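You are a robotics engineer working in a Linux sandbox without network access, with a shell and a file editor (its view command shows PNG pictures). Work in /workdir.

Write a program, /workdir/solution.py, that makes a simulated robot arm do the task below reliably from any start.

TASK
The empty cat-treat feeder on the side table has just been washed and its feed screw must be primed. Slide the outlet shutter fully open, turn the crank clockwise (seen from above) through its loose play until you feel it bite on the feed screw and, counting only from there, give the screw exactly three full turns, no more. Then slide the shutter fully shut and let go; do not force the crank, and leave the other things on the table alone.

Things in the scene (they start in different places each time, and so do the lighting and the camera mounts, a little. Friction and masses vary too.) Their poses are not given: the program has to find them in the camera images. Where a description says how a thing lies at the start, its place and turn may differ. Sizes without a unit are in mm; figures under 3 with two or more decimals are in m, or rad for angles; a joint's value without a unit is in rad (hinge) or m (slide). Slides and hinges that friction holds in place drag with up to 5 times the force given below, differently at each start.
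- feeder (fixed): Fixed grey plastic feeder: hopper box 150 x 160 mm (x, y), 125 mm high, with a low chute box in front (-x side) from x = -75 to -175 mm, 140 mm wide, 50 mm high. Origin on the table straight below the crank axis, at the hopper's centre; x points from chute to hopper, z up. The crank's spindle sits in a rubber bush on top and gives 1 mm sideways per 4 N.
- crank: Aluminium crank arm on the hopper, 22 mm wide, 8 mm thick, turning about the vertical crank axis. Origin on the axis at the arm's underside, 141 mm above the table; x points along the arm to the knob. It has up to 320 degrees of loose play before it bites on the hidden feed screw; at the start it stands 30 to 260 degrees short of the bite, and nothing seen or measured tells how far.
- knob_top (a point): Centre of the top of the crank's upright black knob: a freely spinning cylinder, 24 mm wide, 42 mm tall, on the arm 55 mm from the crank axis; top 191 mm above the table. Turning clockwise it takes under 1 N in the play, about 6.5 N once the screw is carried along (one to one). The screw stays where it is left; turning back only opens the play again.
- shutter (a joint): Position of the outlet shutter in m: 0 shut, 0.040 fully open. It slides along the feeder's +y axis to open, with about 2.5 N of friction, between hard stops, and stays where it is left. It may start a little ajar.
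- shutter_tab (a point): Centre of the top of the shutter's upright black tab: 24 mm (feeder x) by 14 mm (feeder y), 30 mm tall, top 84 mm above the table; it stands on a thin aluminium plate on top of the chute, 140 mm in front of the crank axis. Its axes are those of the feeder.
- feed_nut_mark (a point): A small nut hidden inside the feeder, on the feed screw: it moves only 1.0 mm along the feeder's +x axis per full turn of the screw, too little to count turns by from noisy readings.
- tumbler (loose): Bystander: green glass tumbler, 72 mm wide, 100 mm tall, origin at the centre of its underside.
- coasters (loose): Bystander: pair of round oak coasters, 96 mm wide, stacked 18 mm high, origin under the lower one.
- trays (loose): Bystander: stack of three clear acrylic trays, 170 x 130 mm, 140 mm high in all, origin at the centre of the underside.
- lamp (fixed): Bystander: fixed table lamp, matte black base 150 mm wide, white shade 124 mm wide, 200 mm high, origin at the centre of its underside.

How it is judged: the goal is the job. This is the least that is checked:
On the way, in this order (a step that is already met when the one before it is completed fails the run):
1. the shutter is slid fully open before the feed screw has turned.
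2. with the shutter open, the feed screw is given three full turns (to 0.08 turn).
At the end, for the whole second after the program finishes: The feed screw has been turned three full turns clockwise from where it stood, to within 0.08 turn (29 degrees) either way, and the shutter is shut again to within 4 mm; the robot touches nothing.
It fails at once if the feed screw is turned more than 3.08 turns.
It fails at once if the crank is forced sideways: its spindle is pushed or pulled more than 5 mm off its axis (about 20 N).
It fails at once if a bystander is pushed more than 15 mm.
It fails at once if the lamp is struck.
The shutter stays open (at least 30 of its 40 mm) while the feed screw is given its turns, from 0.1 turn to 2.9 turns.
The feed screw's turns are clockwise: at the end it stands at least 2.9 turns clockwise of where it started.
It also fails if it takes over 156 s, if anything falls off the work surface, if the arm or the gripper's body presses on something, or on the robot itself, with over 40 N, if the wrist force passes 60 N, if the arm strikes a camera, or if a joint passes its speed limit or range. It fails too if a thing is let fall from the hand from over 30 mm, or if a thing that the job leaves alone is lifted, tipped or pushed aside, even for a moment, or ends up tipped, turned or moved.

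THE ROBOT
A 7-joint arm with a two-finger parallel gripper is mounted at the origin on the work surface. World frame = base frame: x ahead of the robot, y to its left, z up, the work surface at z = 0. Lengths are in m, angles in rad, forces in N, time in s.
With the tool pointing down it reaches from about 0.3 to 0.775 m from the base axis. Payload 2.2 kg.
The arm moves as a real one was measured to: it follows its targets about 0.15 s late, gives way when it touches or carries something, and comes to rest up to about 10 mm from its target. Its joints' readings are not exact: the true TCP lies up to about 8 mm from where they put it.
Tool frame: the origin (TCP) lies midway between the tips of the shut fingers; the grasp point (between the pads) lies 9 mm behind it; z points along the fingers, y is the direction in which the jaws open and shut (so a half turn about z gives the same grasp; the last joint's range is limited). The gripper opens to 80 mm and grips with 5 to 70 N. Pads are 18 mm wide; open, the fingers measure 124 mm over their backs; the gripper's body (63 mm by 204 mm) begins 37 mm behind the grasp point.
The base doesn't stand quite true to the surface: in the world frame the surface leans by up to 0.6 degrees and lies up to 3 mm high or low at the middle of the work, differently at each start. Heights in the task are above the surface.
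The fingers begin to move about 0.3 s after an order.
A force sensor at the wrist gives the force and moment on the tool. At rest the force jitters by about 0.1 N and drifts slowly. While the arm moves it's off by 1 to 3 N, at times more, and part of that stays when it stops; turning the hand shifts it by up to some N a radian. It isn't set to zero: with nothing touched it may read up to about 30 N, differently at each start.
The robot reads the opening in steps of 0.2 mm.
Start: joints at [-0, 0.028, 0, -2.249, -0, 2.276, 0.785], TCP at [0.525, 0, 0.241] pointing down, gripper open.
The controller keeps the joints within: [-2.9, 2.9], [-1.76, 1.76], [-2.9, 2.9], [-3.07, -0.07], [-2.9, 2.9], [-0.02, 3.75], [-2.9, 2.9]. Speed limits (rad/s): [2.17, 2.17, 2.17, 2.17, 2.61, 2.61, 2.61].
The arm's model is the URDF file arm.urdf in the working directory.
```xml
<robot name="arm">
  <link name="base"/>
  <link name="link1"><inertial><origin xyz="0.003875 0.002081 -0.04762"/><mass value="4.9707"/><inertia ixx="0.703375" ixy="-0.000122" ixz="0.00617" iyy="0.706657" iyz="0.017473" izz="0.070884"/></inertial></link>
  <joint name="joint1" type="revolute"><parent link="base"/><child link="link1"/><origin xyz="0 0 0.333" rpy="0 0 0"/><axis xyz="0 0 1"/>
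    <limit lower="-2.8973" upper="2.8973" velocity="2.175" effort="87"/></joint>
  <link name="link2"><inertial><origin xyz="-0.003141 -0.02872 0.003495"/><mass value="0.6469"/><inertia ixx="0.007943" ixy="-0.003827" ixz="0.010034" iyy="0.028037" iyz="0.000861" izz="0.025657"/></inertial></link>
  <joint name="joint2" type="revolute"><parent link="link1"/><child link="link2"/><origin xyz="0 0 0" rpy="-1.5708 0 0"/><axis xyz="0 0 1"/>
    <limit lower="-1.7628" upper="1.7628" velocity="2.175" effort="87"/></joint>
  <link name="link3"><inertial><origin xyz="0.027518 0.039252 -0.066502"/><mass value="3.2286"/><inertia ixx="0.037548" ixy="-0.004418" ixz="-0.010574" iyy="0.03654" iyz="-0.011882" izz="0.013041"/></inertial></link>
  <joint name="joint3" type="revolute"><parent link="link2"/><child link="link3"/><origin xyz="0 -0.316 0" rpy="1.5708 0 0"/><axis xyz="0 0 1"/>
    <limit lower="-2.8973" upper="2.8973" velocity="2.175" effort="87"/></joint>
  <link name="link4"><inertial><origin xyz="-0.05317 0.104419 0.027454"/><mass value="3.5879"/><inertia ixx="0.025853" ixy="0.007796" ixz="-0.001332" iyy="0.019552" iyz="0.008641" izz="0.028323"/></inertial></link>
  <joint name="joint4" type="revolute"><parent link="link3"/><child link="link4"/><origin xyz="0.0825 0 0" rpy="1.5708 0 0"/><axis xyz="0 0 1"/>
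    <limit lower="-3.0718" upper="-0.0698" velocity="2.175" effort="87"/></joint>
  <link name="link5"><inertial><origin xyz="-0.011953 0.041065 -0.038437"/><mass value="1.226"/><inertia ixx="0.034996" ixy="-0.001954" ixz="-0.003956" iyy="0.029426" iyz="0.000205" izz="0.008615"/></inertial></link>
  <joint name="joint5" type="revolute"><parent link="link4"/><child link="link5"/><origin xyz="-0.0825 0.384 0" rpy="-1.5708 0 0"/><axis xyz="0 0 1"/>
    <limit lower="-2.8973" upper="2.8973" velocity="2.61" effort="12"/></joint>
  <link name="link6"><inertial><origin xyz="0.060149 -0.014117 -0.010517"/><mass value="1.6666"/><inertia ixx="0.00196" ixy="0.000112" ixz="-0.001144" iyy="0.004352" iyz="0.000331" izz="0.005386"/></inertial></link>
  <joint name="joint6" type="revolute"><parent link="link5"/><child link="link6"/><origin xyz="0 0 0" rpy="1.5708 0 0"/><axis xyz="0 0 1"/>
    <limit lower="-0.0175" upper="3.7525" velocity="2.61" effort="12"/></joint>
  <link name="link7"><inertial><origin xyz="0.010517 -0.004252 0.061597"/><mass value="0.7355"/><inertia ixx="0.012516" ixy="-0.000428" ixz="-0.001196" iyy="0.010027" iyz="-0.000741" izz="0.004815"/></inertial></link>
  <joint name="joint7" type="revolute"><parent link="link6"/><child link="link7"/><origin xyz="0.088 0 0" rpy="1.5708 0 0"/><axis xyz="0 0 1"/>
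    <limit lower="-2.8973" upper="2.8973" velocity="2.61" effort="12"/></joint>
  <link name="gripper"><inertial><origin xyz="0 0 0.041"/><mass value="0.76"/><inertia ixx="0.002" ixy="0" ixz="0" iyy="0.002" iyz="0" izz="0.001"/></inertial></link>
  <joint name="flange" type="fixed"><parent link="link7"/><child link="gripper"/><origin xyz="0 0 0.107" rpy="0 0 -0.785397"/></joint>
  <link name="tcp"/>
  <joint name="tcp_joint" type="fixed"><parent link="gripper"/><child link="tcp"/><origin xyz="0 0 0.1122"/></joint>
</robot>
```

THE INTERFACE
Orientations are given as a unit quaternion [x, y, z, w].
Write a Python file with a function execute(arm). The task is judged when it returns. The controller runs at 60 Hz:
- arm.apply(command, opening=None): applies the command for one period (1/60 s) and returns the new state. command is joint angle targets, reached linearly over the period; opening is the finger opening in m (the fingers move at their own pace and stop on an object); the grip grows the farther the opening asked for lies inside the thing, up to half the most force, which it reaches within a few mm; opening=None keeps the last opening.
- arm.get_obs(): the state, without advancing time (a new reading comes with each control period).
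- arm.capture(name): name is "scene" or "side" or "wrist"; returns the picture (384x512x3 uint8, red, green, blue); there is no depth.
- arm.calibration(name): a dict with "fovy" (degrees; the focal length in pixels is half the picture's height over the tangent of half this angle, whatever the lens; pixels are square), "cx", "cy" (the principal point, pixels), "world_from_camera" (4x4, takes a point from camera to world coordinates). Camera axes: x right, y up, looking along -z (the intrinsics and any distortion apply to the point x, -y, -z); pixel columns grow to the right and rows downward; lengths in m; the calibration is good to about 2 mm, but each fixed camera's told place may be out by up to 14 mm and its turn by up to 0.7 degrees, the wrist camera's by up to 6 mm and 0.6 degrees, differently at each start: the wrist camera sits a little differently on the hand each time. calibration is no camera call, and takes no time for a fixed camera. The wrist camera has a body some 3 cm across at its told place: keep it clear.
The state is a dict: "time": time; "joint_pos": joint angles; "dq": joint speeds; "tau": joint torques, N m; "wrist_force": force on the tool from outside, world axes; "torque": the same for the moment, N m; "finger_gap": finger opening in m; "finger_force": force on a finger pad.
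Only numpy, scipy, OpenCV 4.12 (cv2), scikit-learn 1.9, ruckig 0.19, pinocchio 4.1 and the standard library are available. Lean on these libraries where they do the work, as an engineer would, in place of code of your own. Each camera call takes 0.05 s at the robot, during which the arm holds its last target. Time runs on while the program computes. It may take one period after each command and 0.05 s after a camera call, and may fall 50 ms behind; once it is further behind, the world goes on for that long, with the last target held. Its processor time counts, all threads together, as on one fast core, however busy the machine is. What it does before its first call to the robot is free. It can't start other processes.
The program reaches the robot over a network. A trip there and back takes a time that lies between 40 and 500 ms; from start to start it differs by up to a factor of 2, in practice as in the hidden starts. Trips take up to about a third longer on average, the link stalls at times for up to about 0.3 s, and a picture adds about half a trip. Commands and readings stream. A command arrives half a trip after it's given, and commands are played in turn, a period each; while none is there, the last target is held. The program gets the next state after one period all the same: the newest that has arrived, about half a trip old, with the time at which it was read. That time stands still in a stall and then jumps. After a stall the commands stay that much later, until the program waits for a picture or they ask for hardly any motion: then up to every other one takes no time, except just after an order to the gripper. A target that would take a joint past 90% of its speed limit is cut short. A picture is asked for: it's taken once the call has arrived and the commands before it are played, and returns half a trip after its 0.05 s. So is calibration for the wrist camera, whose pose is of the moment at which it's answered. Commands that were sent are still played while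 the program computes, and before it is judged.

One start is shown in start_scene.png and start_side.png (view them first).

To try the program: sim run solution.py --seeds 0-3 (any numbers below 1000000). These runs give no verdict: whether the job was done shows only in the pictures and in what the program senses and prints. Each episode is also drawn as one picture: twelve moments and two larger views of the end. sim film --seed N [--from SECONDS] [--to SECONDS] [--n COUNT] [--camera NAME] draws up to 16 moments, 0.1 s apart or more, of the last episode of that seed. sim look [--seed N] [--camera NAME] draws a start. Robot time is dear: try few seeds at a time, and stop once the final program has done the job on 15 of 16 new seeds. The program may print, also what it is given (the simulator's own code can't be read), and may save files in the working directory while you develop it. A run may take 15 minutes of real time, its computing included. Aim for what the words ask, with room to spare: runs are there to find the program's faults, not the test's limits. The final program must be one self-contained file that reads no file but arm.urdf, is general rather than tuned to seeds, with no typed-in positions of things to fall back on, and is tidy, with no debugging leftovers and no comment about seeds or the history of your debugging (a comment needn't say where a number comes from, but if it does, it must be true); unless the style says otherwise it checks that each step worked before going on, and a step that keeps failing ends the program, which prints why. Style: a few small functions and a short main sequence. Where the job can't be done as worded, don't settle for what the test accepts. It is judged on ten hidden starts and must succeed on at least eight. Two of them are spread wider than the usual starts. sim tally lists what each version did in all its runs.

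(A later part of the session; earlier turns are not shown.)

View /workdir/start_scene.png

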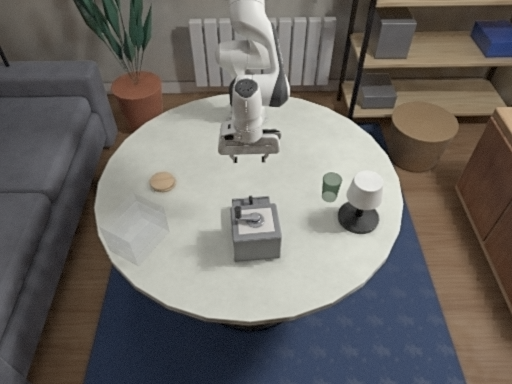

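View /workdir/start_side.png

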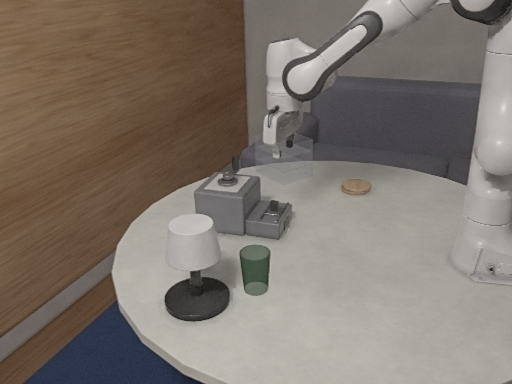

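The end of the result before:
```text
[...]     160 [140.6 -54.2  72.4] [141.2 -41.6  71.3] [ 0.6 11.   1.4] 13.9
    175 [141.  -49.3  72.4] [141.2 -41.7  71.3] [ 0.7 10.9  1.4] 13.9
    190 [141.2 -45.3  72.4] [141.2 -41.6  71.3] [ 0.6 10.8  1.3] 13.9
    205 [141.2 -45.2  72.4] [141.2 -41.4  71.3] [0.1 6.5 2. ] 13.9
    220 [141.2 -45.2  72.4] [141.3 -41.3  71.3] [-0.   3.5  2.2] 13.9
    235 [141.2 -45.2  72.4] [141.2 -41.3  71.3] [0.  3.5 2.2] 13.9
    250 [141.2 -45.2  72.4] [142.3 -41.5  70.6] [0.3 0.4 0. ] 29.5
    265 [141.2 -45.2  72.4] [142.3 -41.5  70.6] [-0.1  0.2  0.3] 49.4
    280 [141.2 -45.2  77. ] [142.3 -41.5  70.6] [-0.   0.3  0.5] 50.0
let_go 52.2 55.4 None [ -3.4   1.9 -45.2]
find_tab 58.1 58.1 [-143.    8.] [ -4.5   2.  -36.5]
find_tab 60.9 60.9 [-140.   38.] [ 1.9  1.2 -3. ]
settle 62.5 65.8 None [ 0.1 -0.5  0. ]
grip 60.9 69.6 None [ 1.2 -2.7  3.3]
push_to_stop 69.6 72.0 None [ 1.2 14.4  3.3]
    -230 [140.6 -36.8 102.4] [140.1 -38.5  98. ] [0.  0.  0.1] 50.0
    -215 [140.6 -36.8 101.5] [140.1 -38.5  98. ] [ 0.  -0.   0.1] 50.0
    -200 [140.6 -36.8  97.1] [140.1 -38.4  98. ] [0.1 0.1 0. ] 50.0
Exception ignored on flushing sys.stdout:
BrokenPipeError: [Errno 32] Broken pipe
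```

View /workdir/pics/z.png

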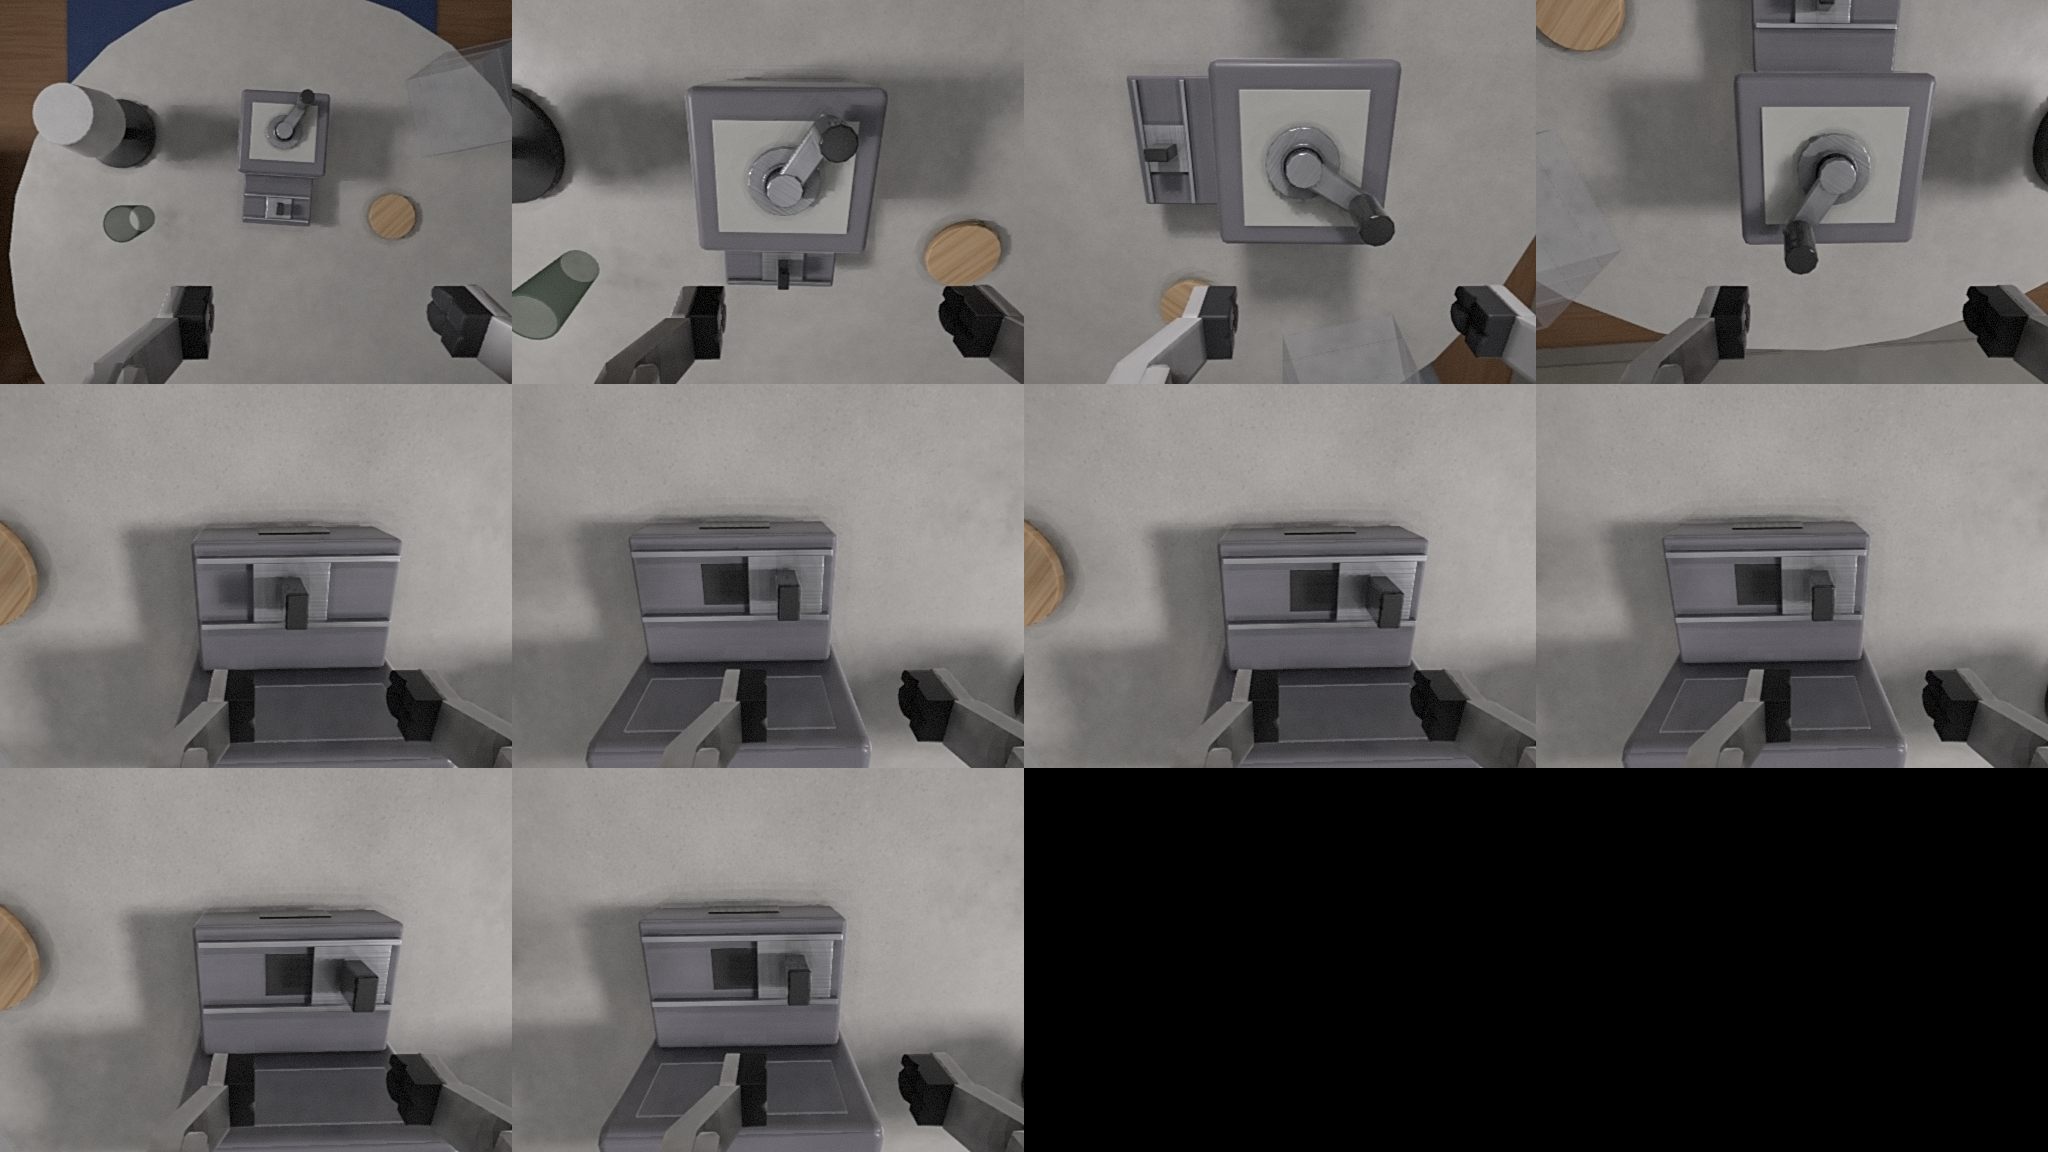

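```bash
cd /workdir; cat > dbg.py <<'E'
from solution import *
import pickle
np.set_printoptions(precision=2,suppress=True,linewidth=200)
def pic(im,h): return Picture(cv2.GaussianBlur(np.log(im.mean(axis=2,dtype=np.float32)+10),(0,0),.7),h)
L=pickle.load(open('d/r0.pkl','rb'));cal=L['cal'];F=pin.SE3(L['fit'][0])*upright(0,0,np.pi)
C=Camera(192/np.tan(np.radians(cal['fovy'])/2),np.array([cal['cx'],cal['cy']]),pin.SE3(L['fit'][1]),L['fit'][2])
T=[]
def draw(im,px,c):
    big=cv2.resize(im[...,::-1],None,fx=5,fy=5,interpolation=cv2.INTER_CUBIC)
    for p in px:cv2.circle(big,tuple(((p+.5)*5).astype(int)),2,(0,0,255),-1)
    u,v=((c+.5)*5).astype(int);return cv2.getRectSubPix(big,(600,500),(float(u),float(v)))
for i,y in((4,0),(5,.039),(6,.039)):
    im,q=L['pics'][i];P=pic(im,fk(q));o,n=rectangle(TAB_HALF,0,8);p=np.array([TAB_X,y,0])+o
    eye=(F.inverse()*C.pose(P)).translation;p[:,2]=np.where(((eye-p)*n).sum(1)>0,TAB_FOOT,TAB_TOP)
    px=C.project(P,place(F,p));T.append(draw(im,px,px.mean(0)))
out,cal,m,p=pickle.load(open(f'd/s3.pkl','rb'));P=[pic(o[0],pin.SE3(o[1])) for o in out]
F,C=locate_feeder(C._replace(mount=pin.SE3(m),lean=np.eye(3)),P[:4],p[0],p[1],0)
for i in(1,2,3):
    n=unit(np.linspace(0,TURN,32,endpoint=False));p=F.translation+KNOB_TOP*UP+.055*unit(np.radians(86.))+.012*n
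    px=C.project(P[i],p);T.append(draw(out[i][0],px,px.mean(0)));print(C.contrast(P[i],p,n,.003))
cv2.imwrite('pics/z.png',np.vstack([np.hstack(T[:3]),np.hstack(T[3:])]))
S=L['s'];h=np.zeros(7);rest=0
for k in range(1,len(S)):
    d=S[k,19:26]-S[k-1,19:26];h=np.clip(h+d/.001,-1,1);rest=rest+1 if abs(d).max()<1e-7 else 0
    if rest==52 and S[k,18]>.04:
        J=jacobian(S[k,8:15],FLANGE);print(k,h.round(0),(JOINT_SPRING+J.T@FLANGE_SPRING@J)@(S[k,1:8]-S[k,8:15]))
E
python3 dbg.py
```

View /workdir/pics/z.png

```text
Traceback (most recent call last):
  File "/workdir/dbg.py", line 17, in <module>
    F,C=locate_feeder(C._replace(mount=pin.SE3(m),lean=np.eye(3)),P[:4],p[0],p[1],0)
        ~~~~~~~~~~~~~^^^^^^^^^^^^^^^^^^^^^^^^^^^^^^^^^^^^^^^^^^^^^^^^^^^^^^^^^^^^^^^
  File "/workdir/solution.py", line 349, in locate_feeder
    feeder, camera = fit_feeder(told, pictures, np.array([x, y, yaw]))
                     ~~~~~~~~~~^^^^^^^^^^^^^^^^^^^^^^^^^^^^^^^^^^^^^^^
  File "/workdir/solution.py", line 341, in fit_feeder
    raise Miss("the feeder's lid was not recognised")
solution.Miss: the feeder's lid was not recognised
```

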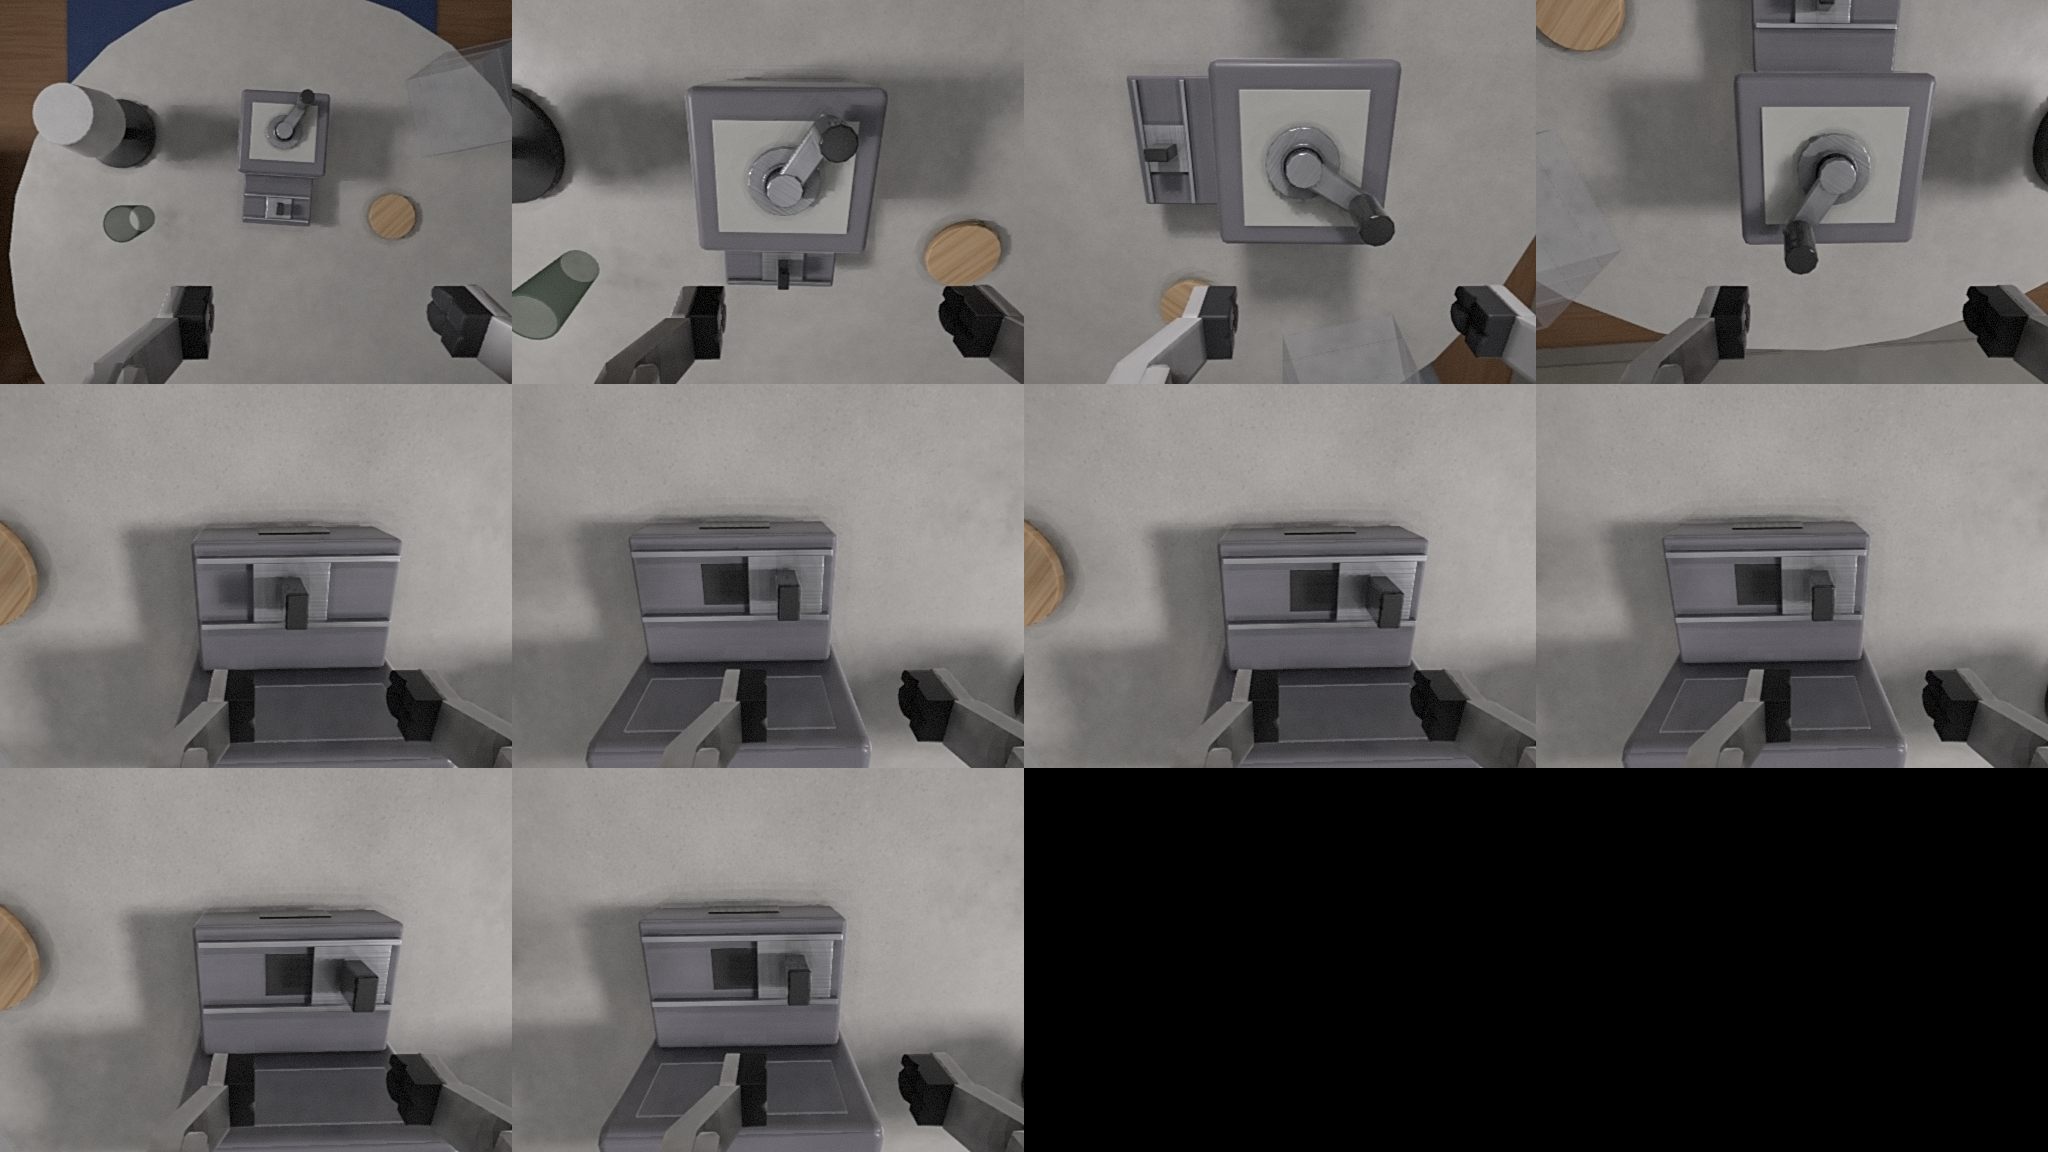

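```bash
cd /workdir; cat > dbg2.py <<'E'
exec(open('solution.py').read().replace("return max(matches)[1:]","print(np.array([m[0] for m in matches]),np.array(max(matches)[1:])*[1e3,1e3,57.3]) if len(yaws)<20 else 0;return max(matches)[1:]"))
import pickle
np.set_printoptions(precision=1,suppress=True,linewidth=200)
def pic(im,h): return Picture(cv2.GaussianBlur(np.log(im.mean(axis=2,dtype=np.float32)+10),(0,0),.7),h)
for k in (3,1,0):
  out,cal,m,p=pickle.load(open(f'd/s{k}.pkl','rb'));P=[pic(o[0],pin.SE3(o[1])) for o in out]
  told=Camera(192/np.tan(np.radians(cal['fovy'])/2),np.array([cal['cx'],cal['cy']]),pin.SE3(m),np.eye(3));print(p)
  for w in P[:4]: match_lid(told,w,p,.035,.002,p[2]+np.radians([-3,0,3,87,90,93]))
E
python3 dbg2.py
```

```text
(np.float64(0.6757392586222122), np.float64(0.029106521583111063), np.float64(-1.5707963267948966))
[64.2 71.4 68.5 78.3 89.6 84.5] [683.7  33.1   0. ]
[63.8 73.6 67.7 66.5 75.4 74.7] [677.7  43.1   0. ]
[63.1 70.8 67.5 83.6 93.8 85.4] [683.7  43.1   0. ]
[62.4 72.2 70.9 72.5 88.  84.5] [681.7  49.1   0. ]
(np.float64(0.6367410545971277), np.float64(-0.027892156402627037), np.float64(-0.05235987755982989))
[76.3 84.7 78.2 46.4 49.9 43.4] [640.7 -27.9  -3. ]
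[65.6 72.2 57.  43.8 50.1 50.1] [640.7 -19.9  -3. ]
[82.1 91.8 83.7 44.  45.2 38.1] [638.7 -19.9  -3. ]
[67.8 80.4 77.9 46.9 55.5 51.2] [640.7 -17.9  -3. ]
(np.float64(0.5587735108774711), np.float64(-0.1539332632031003), np.float64(-0.7853981633974483))
[ 97.6 103.2  93.8  50.2  51.3  47.8] [ 558.8 -153.9  -45. ]
[73.3 80.5 77.7 56.1 63.4 54.4] [ 558.8 -139.9  -45. ]
[ 88.8 104.5  97.2  46.9  56.1  53.6] [ 560.8 -145.9  -45. ]
[ 85.8 100.8  99.6  41.7  51.6  52. ] [ 566.8 -145.9  -45. ]
```

```bash
cd /workdir; cat >> dbg2.py <<'E'
out,cal,m,p=pickle.load(open(f'd/s3.pkl','rb'));P=[pic(o[0],pin.SE3(o[1])) for o in out];T=[]
for i in range(4):
    px,n=lid_edges(told,P[i],np.array([p[0],p[1],0]));im=cv2.resize(out[i][0][...,::-1],None,fx=2,fy=2)
    for a in px:cv2.circle(im,tuple(((a+.5)*2).astype(int)),2,(0,0,255),-1)
    T.append(im)
cv2.imwrite('pics/z.png',np.vstack([np.hstack(T[:2]),np.hstack(T[2:])]))
E
python3 dbg2.py | tail -4
```

View /workdir/pics/z.png

```text
[73.5 78.7 84.3 88.6 89.7 90.9 88.  85.  79.7] [683.7  33.1   1. ]
[60.  66.8 71.2 77.9 75.4 77.9 77.2 74.9 71. ] [675.7  43.1  -1. ]
[78.1 83.3 87.4 92.7 94.  92.8 90.3 85.1 78. ] [683.7  43.1   0. ]
[65.  72.4 79.1 84.2 88.  87.5 85.6 84.6 81.9] [681.7  49.1   0. ]
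```

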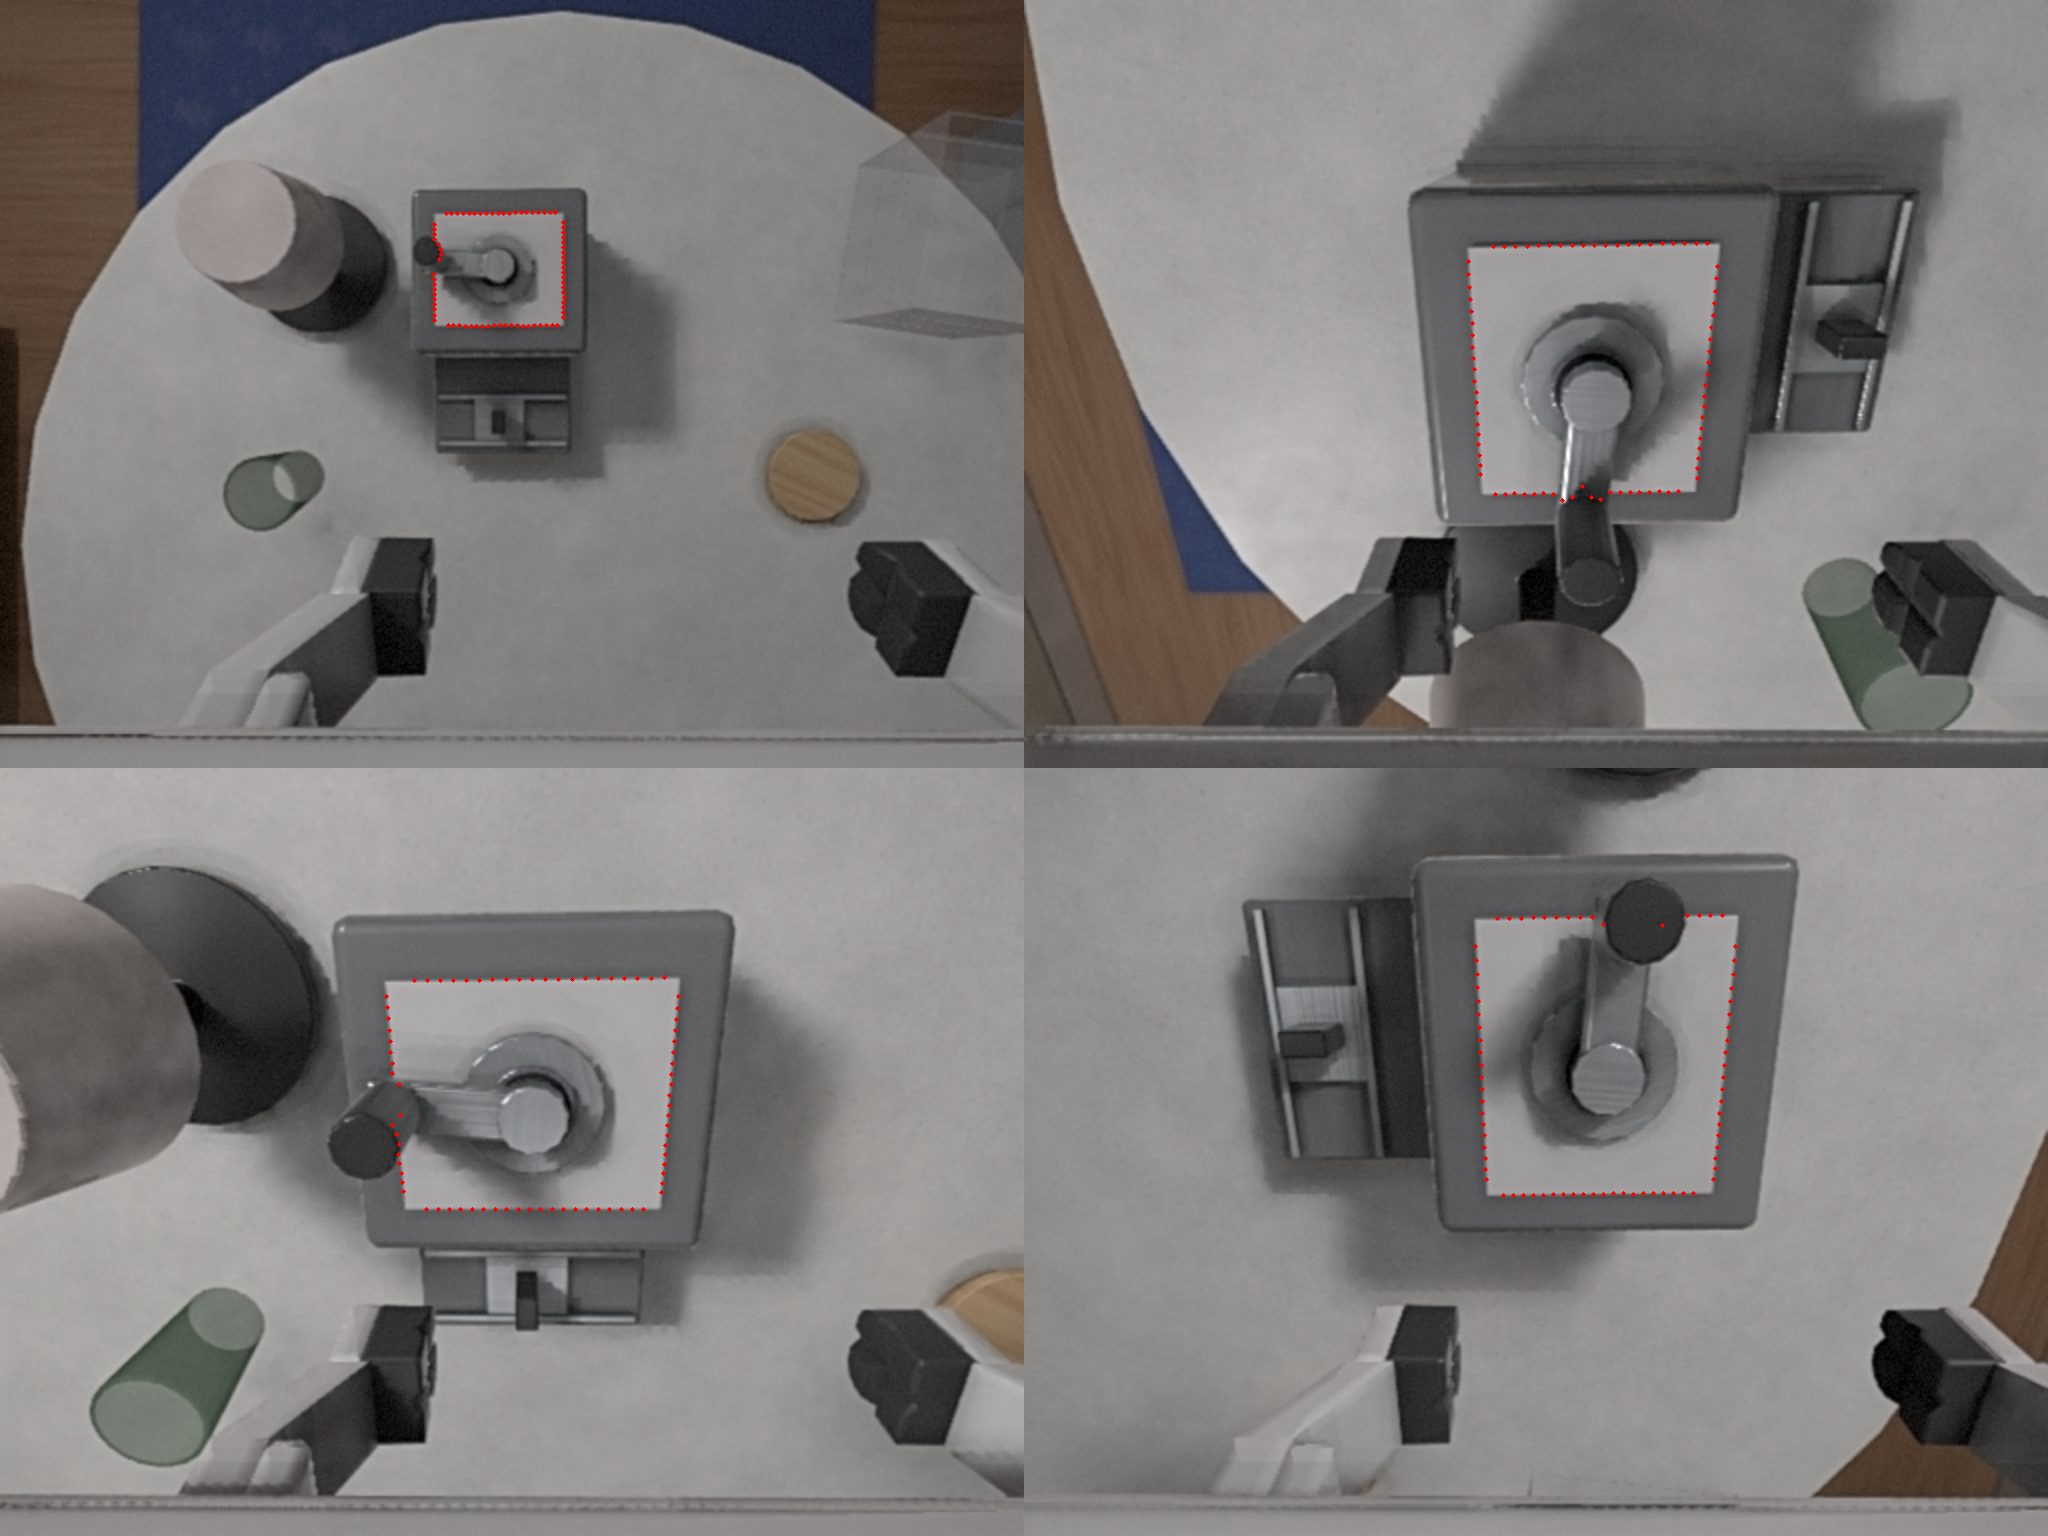

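```bash
cd /workdir; python3 - <<'E'
s=open('solution.py').read()
s=s.replace('''    if np.sum(np.abs(misfit(best)) < 1) < 50 * len(pictures):
        raise Miss("the feeder's lid was not recognised")
    return model(best)''','''    return np.sum(np.abs(misfit(best)) < 1) / (4 * EDGE_SAMPLES * len(pictures)), *model(best)''')
s=s.replace('''and the hand's lean to the lid's edges."""''','''and the hand's lean to the lid's edges.
    Returns the share of the edge that fits, the pose and the camera."""''')
s=s.replace("rectangle(LID_HALF, LID_Z, 20)","rectangle(LID_HALF, LID_Z, EDGE_SAMPLES)").replace("ATTEMPTS = 3\n","ATTEMPTS = 3\nEDGE_SAMPLES = 20  # per side of the lid\n")
a=s.index("    yaws = yaw + np.radians([-3");b=s.index("    choices = [feeder")
s=s[:a]+'''    fits = [fit_feeder(told, pictures, np.array([x, y, yaw + turn])) for turn in (0, TURN / 4)]
    share, feeder, camera = max(fits, key=lambda fit: fit[0])
    if share < 0.65:
        raise Miss("the feeder's lid was not recognised")
'''+s[b:]
a=s.index("def find_tab");b=s.index("def find_knob")
s=s[:a]+'''def find_tab(camera, picture, feeder):
    """The tab's (x, y) in the feeder's frame, from its dark silhouette on its bright plate."""
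    xs, ys = np.mgrid[-0.005:0.0051:0.001, SHUT - 0.008:OPEN + 0.008:0.0005]
    spots = np.c_[TAB_X + xs.ravel(), ys.ravel(), np.zeros(xs.size)]

    def score(points, normals):
        points, normals = place(feeder, points), normals @ feeder.rotation.T
        return camera.contrast(picture, points, normals, (0.001, 0.002, 0.004)).mean(axis=1)

    outline, normals = rectangle(TAB_HALF, 0, 8)
    tab = spots[:, None] + outline
    eye = (feeder.inverse() * camera.pose(picture)).translation
    tab[..., 2] = np.where(((eye - tab) * normals).sum(axis=-1) > 0, TAB_FOOT, TAB_TOP)
    plate, _ = rectangle(PLATE_HALF, TAB_FOOT, 8)
    ends = np.abs(normals[:, 1]) > 0.5
    scores = (score(tab, normals) + score(spots[:, None] + plate[ends], -normals[ends])) / 2
    if scores.max() < 0.25:
        raise Miss("the shutter's tab was not seen")
    return spots[scores.argmax(), :2]


'''+s[b:]
s=s.replace("RAIL_XS,","PLATE_HALF = (0.020, 0.025)\nRAIL_XS,",1).replace("and the shutter's\n# rails were","and the shutter's\n# plate and rails were")
a=s.index("    def contrast");b=s.index("def told_camera")
s=s[:a]+'''    def contrast(self, picture, points, normals, reaches):
        """How much darker it is inside an outline than outside, from -1 to 1 at each point."""
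        rises = [self.shade(picture, points + reach * normals) - self.shade(picture, points - reach * normals)
                 for reach in reaches]
        return np.tanh(np.array(rises) / 0.3).mean(axis=0)


'''+s[b:]
a=s.index("def find_knob");b=s.index("# ---------------------------------------------------------------- steps")
s=s[:a]+'''def find_knob(camera, pictures, feeder):
    """The crank's bearing in the world, from the round black top of its knob."""
    angles = np.radians(np.arange(0, 360, 0.5))
    normals = unit(np.linspace(0, TURN, 32, endpoint=False))
    tops = (feeder.translation + KNOB_TOP * UP + CRANK_RADIUS * unit(angles))[:, None]
    rims = tops + KNOB_RADIUS * normals
    scores = []
    for picture in pictures:
        # Where the knob's own side lies behind the rim there is little contrast to see.
        facing = ((camera.pose(picture).translation - rims) * normals).sum(axis=-1) > 0
        contrast = camera.contrast(picture, rims, normals, (0.0015, 0.003, 0.006))
        scores.append(np.average(contrast, weights=np.where(facing, 0.25, 1), axis=1))
        inside = camera.shade(picture, tops + 0.6 * KNOB_RADIUS * normals)
        scores.append(np.tanh((np.median(inside) - inside) / 0.3).mean(axis=1))
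    scores = np.mean(scores, axis=0)
    if scores.max() < 0.35:
        raise Miss("the crank's knob was not seen")
    return angles[scores.argmax()]


'''+s[b:]
s=s.replace('''    start, drags = robot.position, [0.0]
    for _ in range(int((distance + 0.045) / SLIDE_SPEED / DT)):
        robot.aim(robot.target + SLIDE_SPEED * DT * direction)
        drag, remaining = -robot.force @ direction, distance - (robot.position - start) @ direction
        if np.linalg.norm(robot.force) > SLIDE_FORCE_LIMIT:
            break
        if remaining > 0.006:
            drags.append(drag)
        elif drag > np.median(drags[-40:]) + 6:
''','''    start, friction = robot.position, [SHUTTER_FRICTION_MAX]
    for _ in range(int((distance + 0.055) / SLIDE_SPEED / DT)):
        robot.aim(robot.target + SLIDE_SPEED * DT * direction)
        drag, moved = -robot.force @ direction, (robot.position - start) @ direction
        if np.linalg.norm(robot.force) > SLIDE_FORCE_LIMIT:
            break
        if 0.004 < moved < distance - 0.007:
            friction.append(drag)
        if moved >= distance - 0.007 and drag > np.median(friction) + 4:
''').replace("SHUT, OPEN = 0.0, 0.040\n","SHUT, OPEN = 0.0, 0.040\nSHUTTER_FRICTION_MAX = 12.5  # N\n")
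open('solution.py','w').write(s)
E
sed -i "s/_LOG\['fit'\]=(r\[0\].homogeneous,r\[1\].mount.homogeneous,r\[1\].lean)/_LOG['fit']=(r[0].homogeneous,r[1].mount.homogeneous,r[1].lean)/; s/fit_feeder/locate_feeder/g" tail.py
cat > off.py <<'E'
src=open('solution.py').read()
src=src.replace("    return angles[scores.argmax()]","    print('   knob',round(np.degrees(angles[scores.argmax()]),1),scores.max().round(2),scores[np.cos(angles-angles[scores.argmax()])<.94].max().round(2),end='');return angles[scores.argmax()]")
src=src.replace("    return spots[scores.argmax(), :2]","    print('   tab',spots[scores.argmax(), :2]*1e3,scores.max().round(2),scores[abs(spots[:,1]-spots[scores.argmax(),1])>.007].max().round(2),end='');return spots[scores.argmax(), :2]")
src=src.replace("    if share < 0.65","    print('share',np.array([f[0] for f in fits]),end=' ')\n    if share < 0.65").replace("    if abs(scores[0] - s","    print('rails',np.array(scores),end=' ')\n    if abs(scores[0] - s")
exec(src)
import pickle,time,sys
np.set_printoptions(precision=2,suppress=True,linewidth=200)
def pic(im,h): return Picture(cv2.GaussianBlur(np.log(im.mean(axis=2,dtype=np.float32)+10),(0,0),.7),h)
def go(P,cal,m):
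    told=Camera(192/np.tan(np.radians(cal['fovy'])/2),np.array([cal['cx'],cal['cy']]),m,np.eye(3))
    x,y,yaw=match_lid(told,P[0],told.pose(P[0]).translation,.33,.003,np.radians(np.arange(0,180,3)))
    F,C=locate_feeder(told,P[:4],x,y,yaw);print(F.translation*1e3,round(np.degrees(bearing(F.rotation[:,0]))),(C.mount.translation-m.translation)*1e3)
    return F,C
if len(sys.argv)==1:
  for k in range(6):
    out,cal,m,p=pickle.load(open(f'd/s{k}.pkl','rb'));P=[pic(o[0],pin.SE3(o[1])) for o in out]
    F,C=go(P,cal,pin.SE3(m))
    for p in (P[1:2],P[2:3],P[3:4],P[2:4]):
        try:find_knob(C,p,F)
        except Miss: print(' miss',end='')
    if k!=3:find_tab(C,P[4],F)
    print()
for k in sys.argv[1:] or [0]:
    L=pickle.load(open(f'd/r{k}.pkl','rb'));P=[pic(a,fk(q)) for a,q in L['pics']];print(k,end=' ')
    F,C=go(P,L['cal'],P[0].hand.inverse()*pin.SE3(L['cal']['world_from_camera']))
    for n,i,j,p,*_ in L['ev']:
        if n=='find_tab':find_tab(C,P[p-1],F)
        if n=='find_knob':find_knob(C,P[p-2:p],F)
    print()
E
python3 off.py; sed -n '1,3p;/^S=L/,$p' dbg.py > dbg3.py; sed -i "3a L=pickle.load(open('d/r0.pkl','rb'))" dbg3.py; python3 dbg3.py
```

```text
share [0.94 0.43] rails [-0.03  0.67] [ 560.98 -137.46    1.14] -44 [4.64 0.32 0.13]
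   knob 350.0 0.97 0.47   knob 352.0 0.92 0.38   knob 352.0 0.94 0.6   knob 352.0 0.93 0.33   tab [-142.    4.] 0.7 0.15
share [0.93 0.28] rails [-0.01  0.69] [638.45 -12.51  -0.91] -3 [-1.13  0.59  4.17]
   knob 324.0 0.86 0.73   knob 325.0 0.94 0.28   knob 324.5 0.95 0.66   knob 324.5 0.95 0.38   tab [-140.    0.] 0.76 0.21
share [0.93 0.61] rails [-0.03  0.75] [606.61  43.71   3.08] -36 [-0.58  0.   -1.38]
   knob 267.5 0.94 0.58   knob 266.0 0.94 0.44   knob 264.5 0.92 0.7   knob 265.5 0.93 0.37   tab [-143.     3.5] 0.73 0.16
share [0.92 0.61] rails [ 0.77 -0.  ] [678.07  51.36   1.05] 1 [-3.26  0.23 -0.54]
   knob 66.0 0.74 0.64   knob 86.0 0.91 0.68   knob 86.5 0.95 0.32   knob 86.0 0.93 0.47
share [0.94 0.53] rails [0.09 0.8 ] [543.73 113.49   0.5 ] -22 [-0.1   3.7   5.58]
   knob 171.0 0.9 0.61   knob 170.0 0.91 0.42   knob 170.5 0.92 0.57   knob 170.0 0.92 0.32   tab [-144.     2.5] 0.73 0.16
share [0.94 0.44] rails [-0.02  0.7 ] [632.93 -88.45   9.76] -14 [-0.17 -1.82  0.13]
   knob 25.0 0.95 0.53   knob 27.0 0.91 0.47   knob 27.0 0.95 0.56   knob 27.0 0.93 0.34   tab [-139.   -1.] 0.74 0.24
0 share [0.94 0.34] rails [-0.02  0.68] [638.39 -12.71  -0.25] -3 [-0.87  0.65  3.56]
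   tab [-140.    1.] 0.75 0.26   tab [-139.    40.5] 0.77 0.35   tab [-141.    39.5] 0.82 0.48   tab [-140.   40.] 0.75 0.35   tab [-140.   39.] 0.82 0.48   tab [-140.   40.] 0.76 0.35
835 [-0.  1. -1.  0.  0.  1. -1.] [-0.42 -0.47 -0.63  0.93  0.18  1.03 -0.29]
902 [-1. -1. -1.  1.  0. -1. -1.] [-0.87 -1.79 -0.74  0.89  0.24 -0.56 -0.31]
969 [-1. -1. -1. -1.  0.  1. -1.] [-0.82 -2.91 -0.67 -0.14  0.25  1.05 -0.32]
1036 [-1. -1. -1.  1.  0. -1. -1.] [-0.59 -2.65 -0.54  0.9   0.21 -0.55 -0.19]
1196 [-1.  1. -1.  1.  1.  1. -1.] [-0.61  0.16 -0.48  1.    0.29  1.14 -0.23]
2308 [ 1.  1.  1.  1. -1.  1.  1.] [ 0.46 -0.45  0.51  0.95 -0.81  1.06  0.34]
2375 [ 0. -1.  1. -1. -0. -1. -1.] [-0.34 -2.92  0.26 -0.33 -0.51 -0.18 -0.13]
2442 [-1. -1.  1. -1. -0. -1. -1.] [-1.06 -2.87 -0.01 -0.31 -0.28 -0.3  -0.29]
2602 [ 1.  1. -1.  1. -1.  1.  1.] [ 0.31  0.16 -0.64  0.98 -0.93  1.13  0.32]
3414 [ 1.  1.  1.  1. -1.  1.  1.] [ 0.47 -0.44  0.52  0.94 -0.86  1.05  0.34]
3481 [ 0. -1.  1. -1. -0. -1. -1.] [-0.36 -2.92  0.25 -0.34 -0.56 -0.18 -0.14]
3548 [-1. -1.  1. -1. -0. -1. -1.] [-1.13 -2.87 -0.03 -0.32 -0.31 -0.3  -0.29]
3708 [ 1.  1. -1.  1. -1.  1.  1.] [ 0.25  0.16 -0.64  0.99 -0.93  1.13  0.32]
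```

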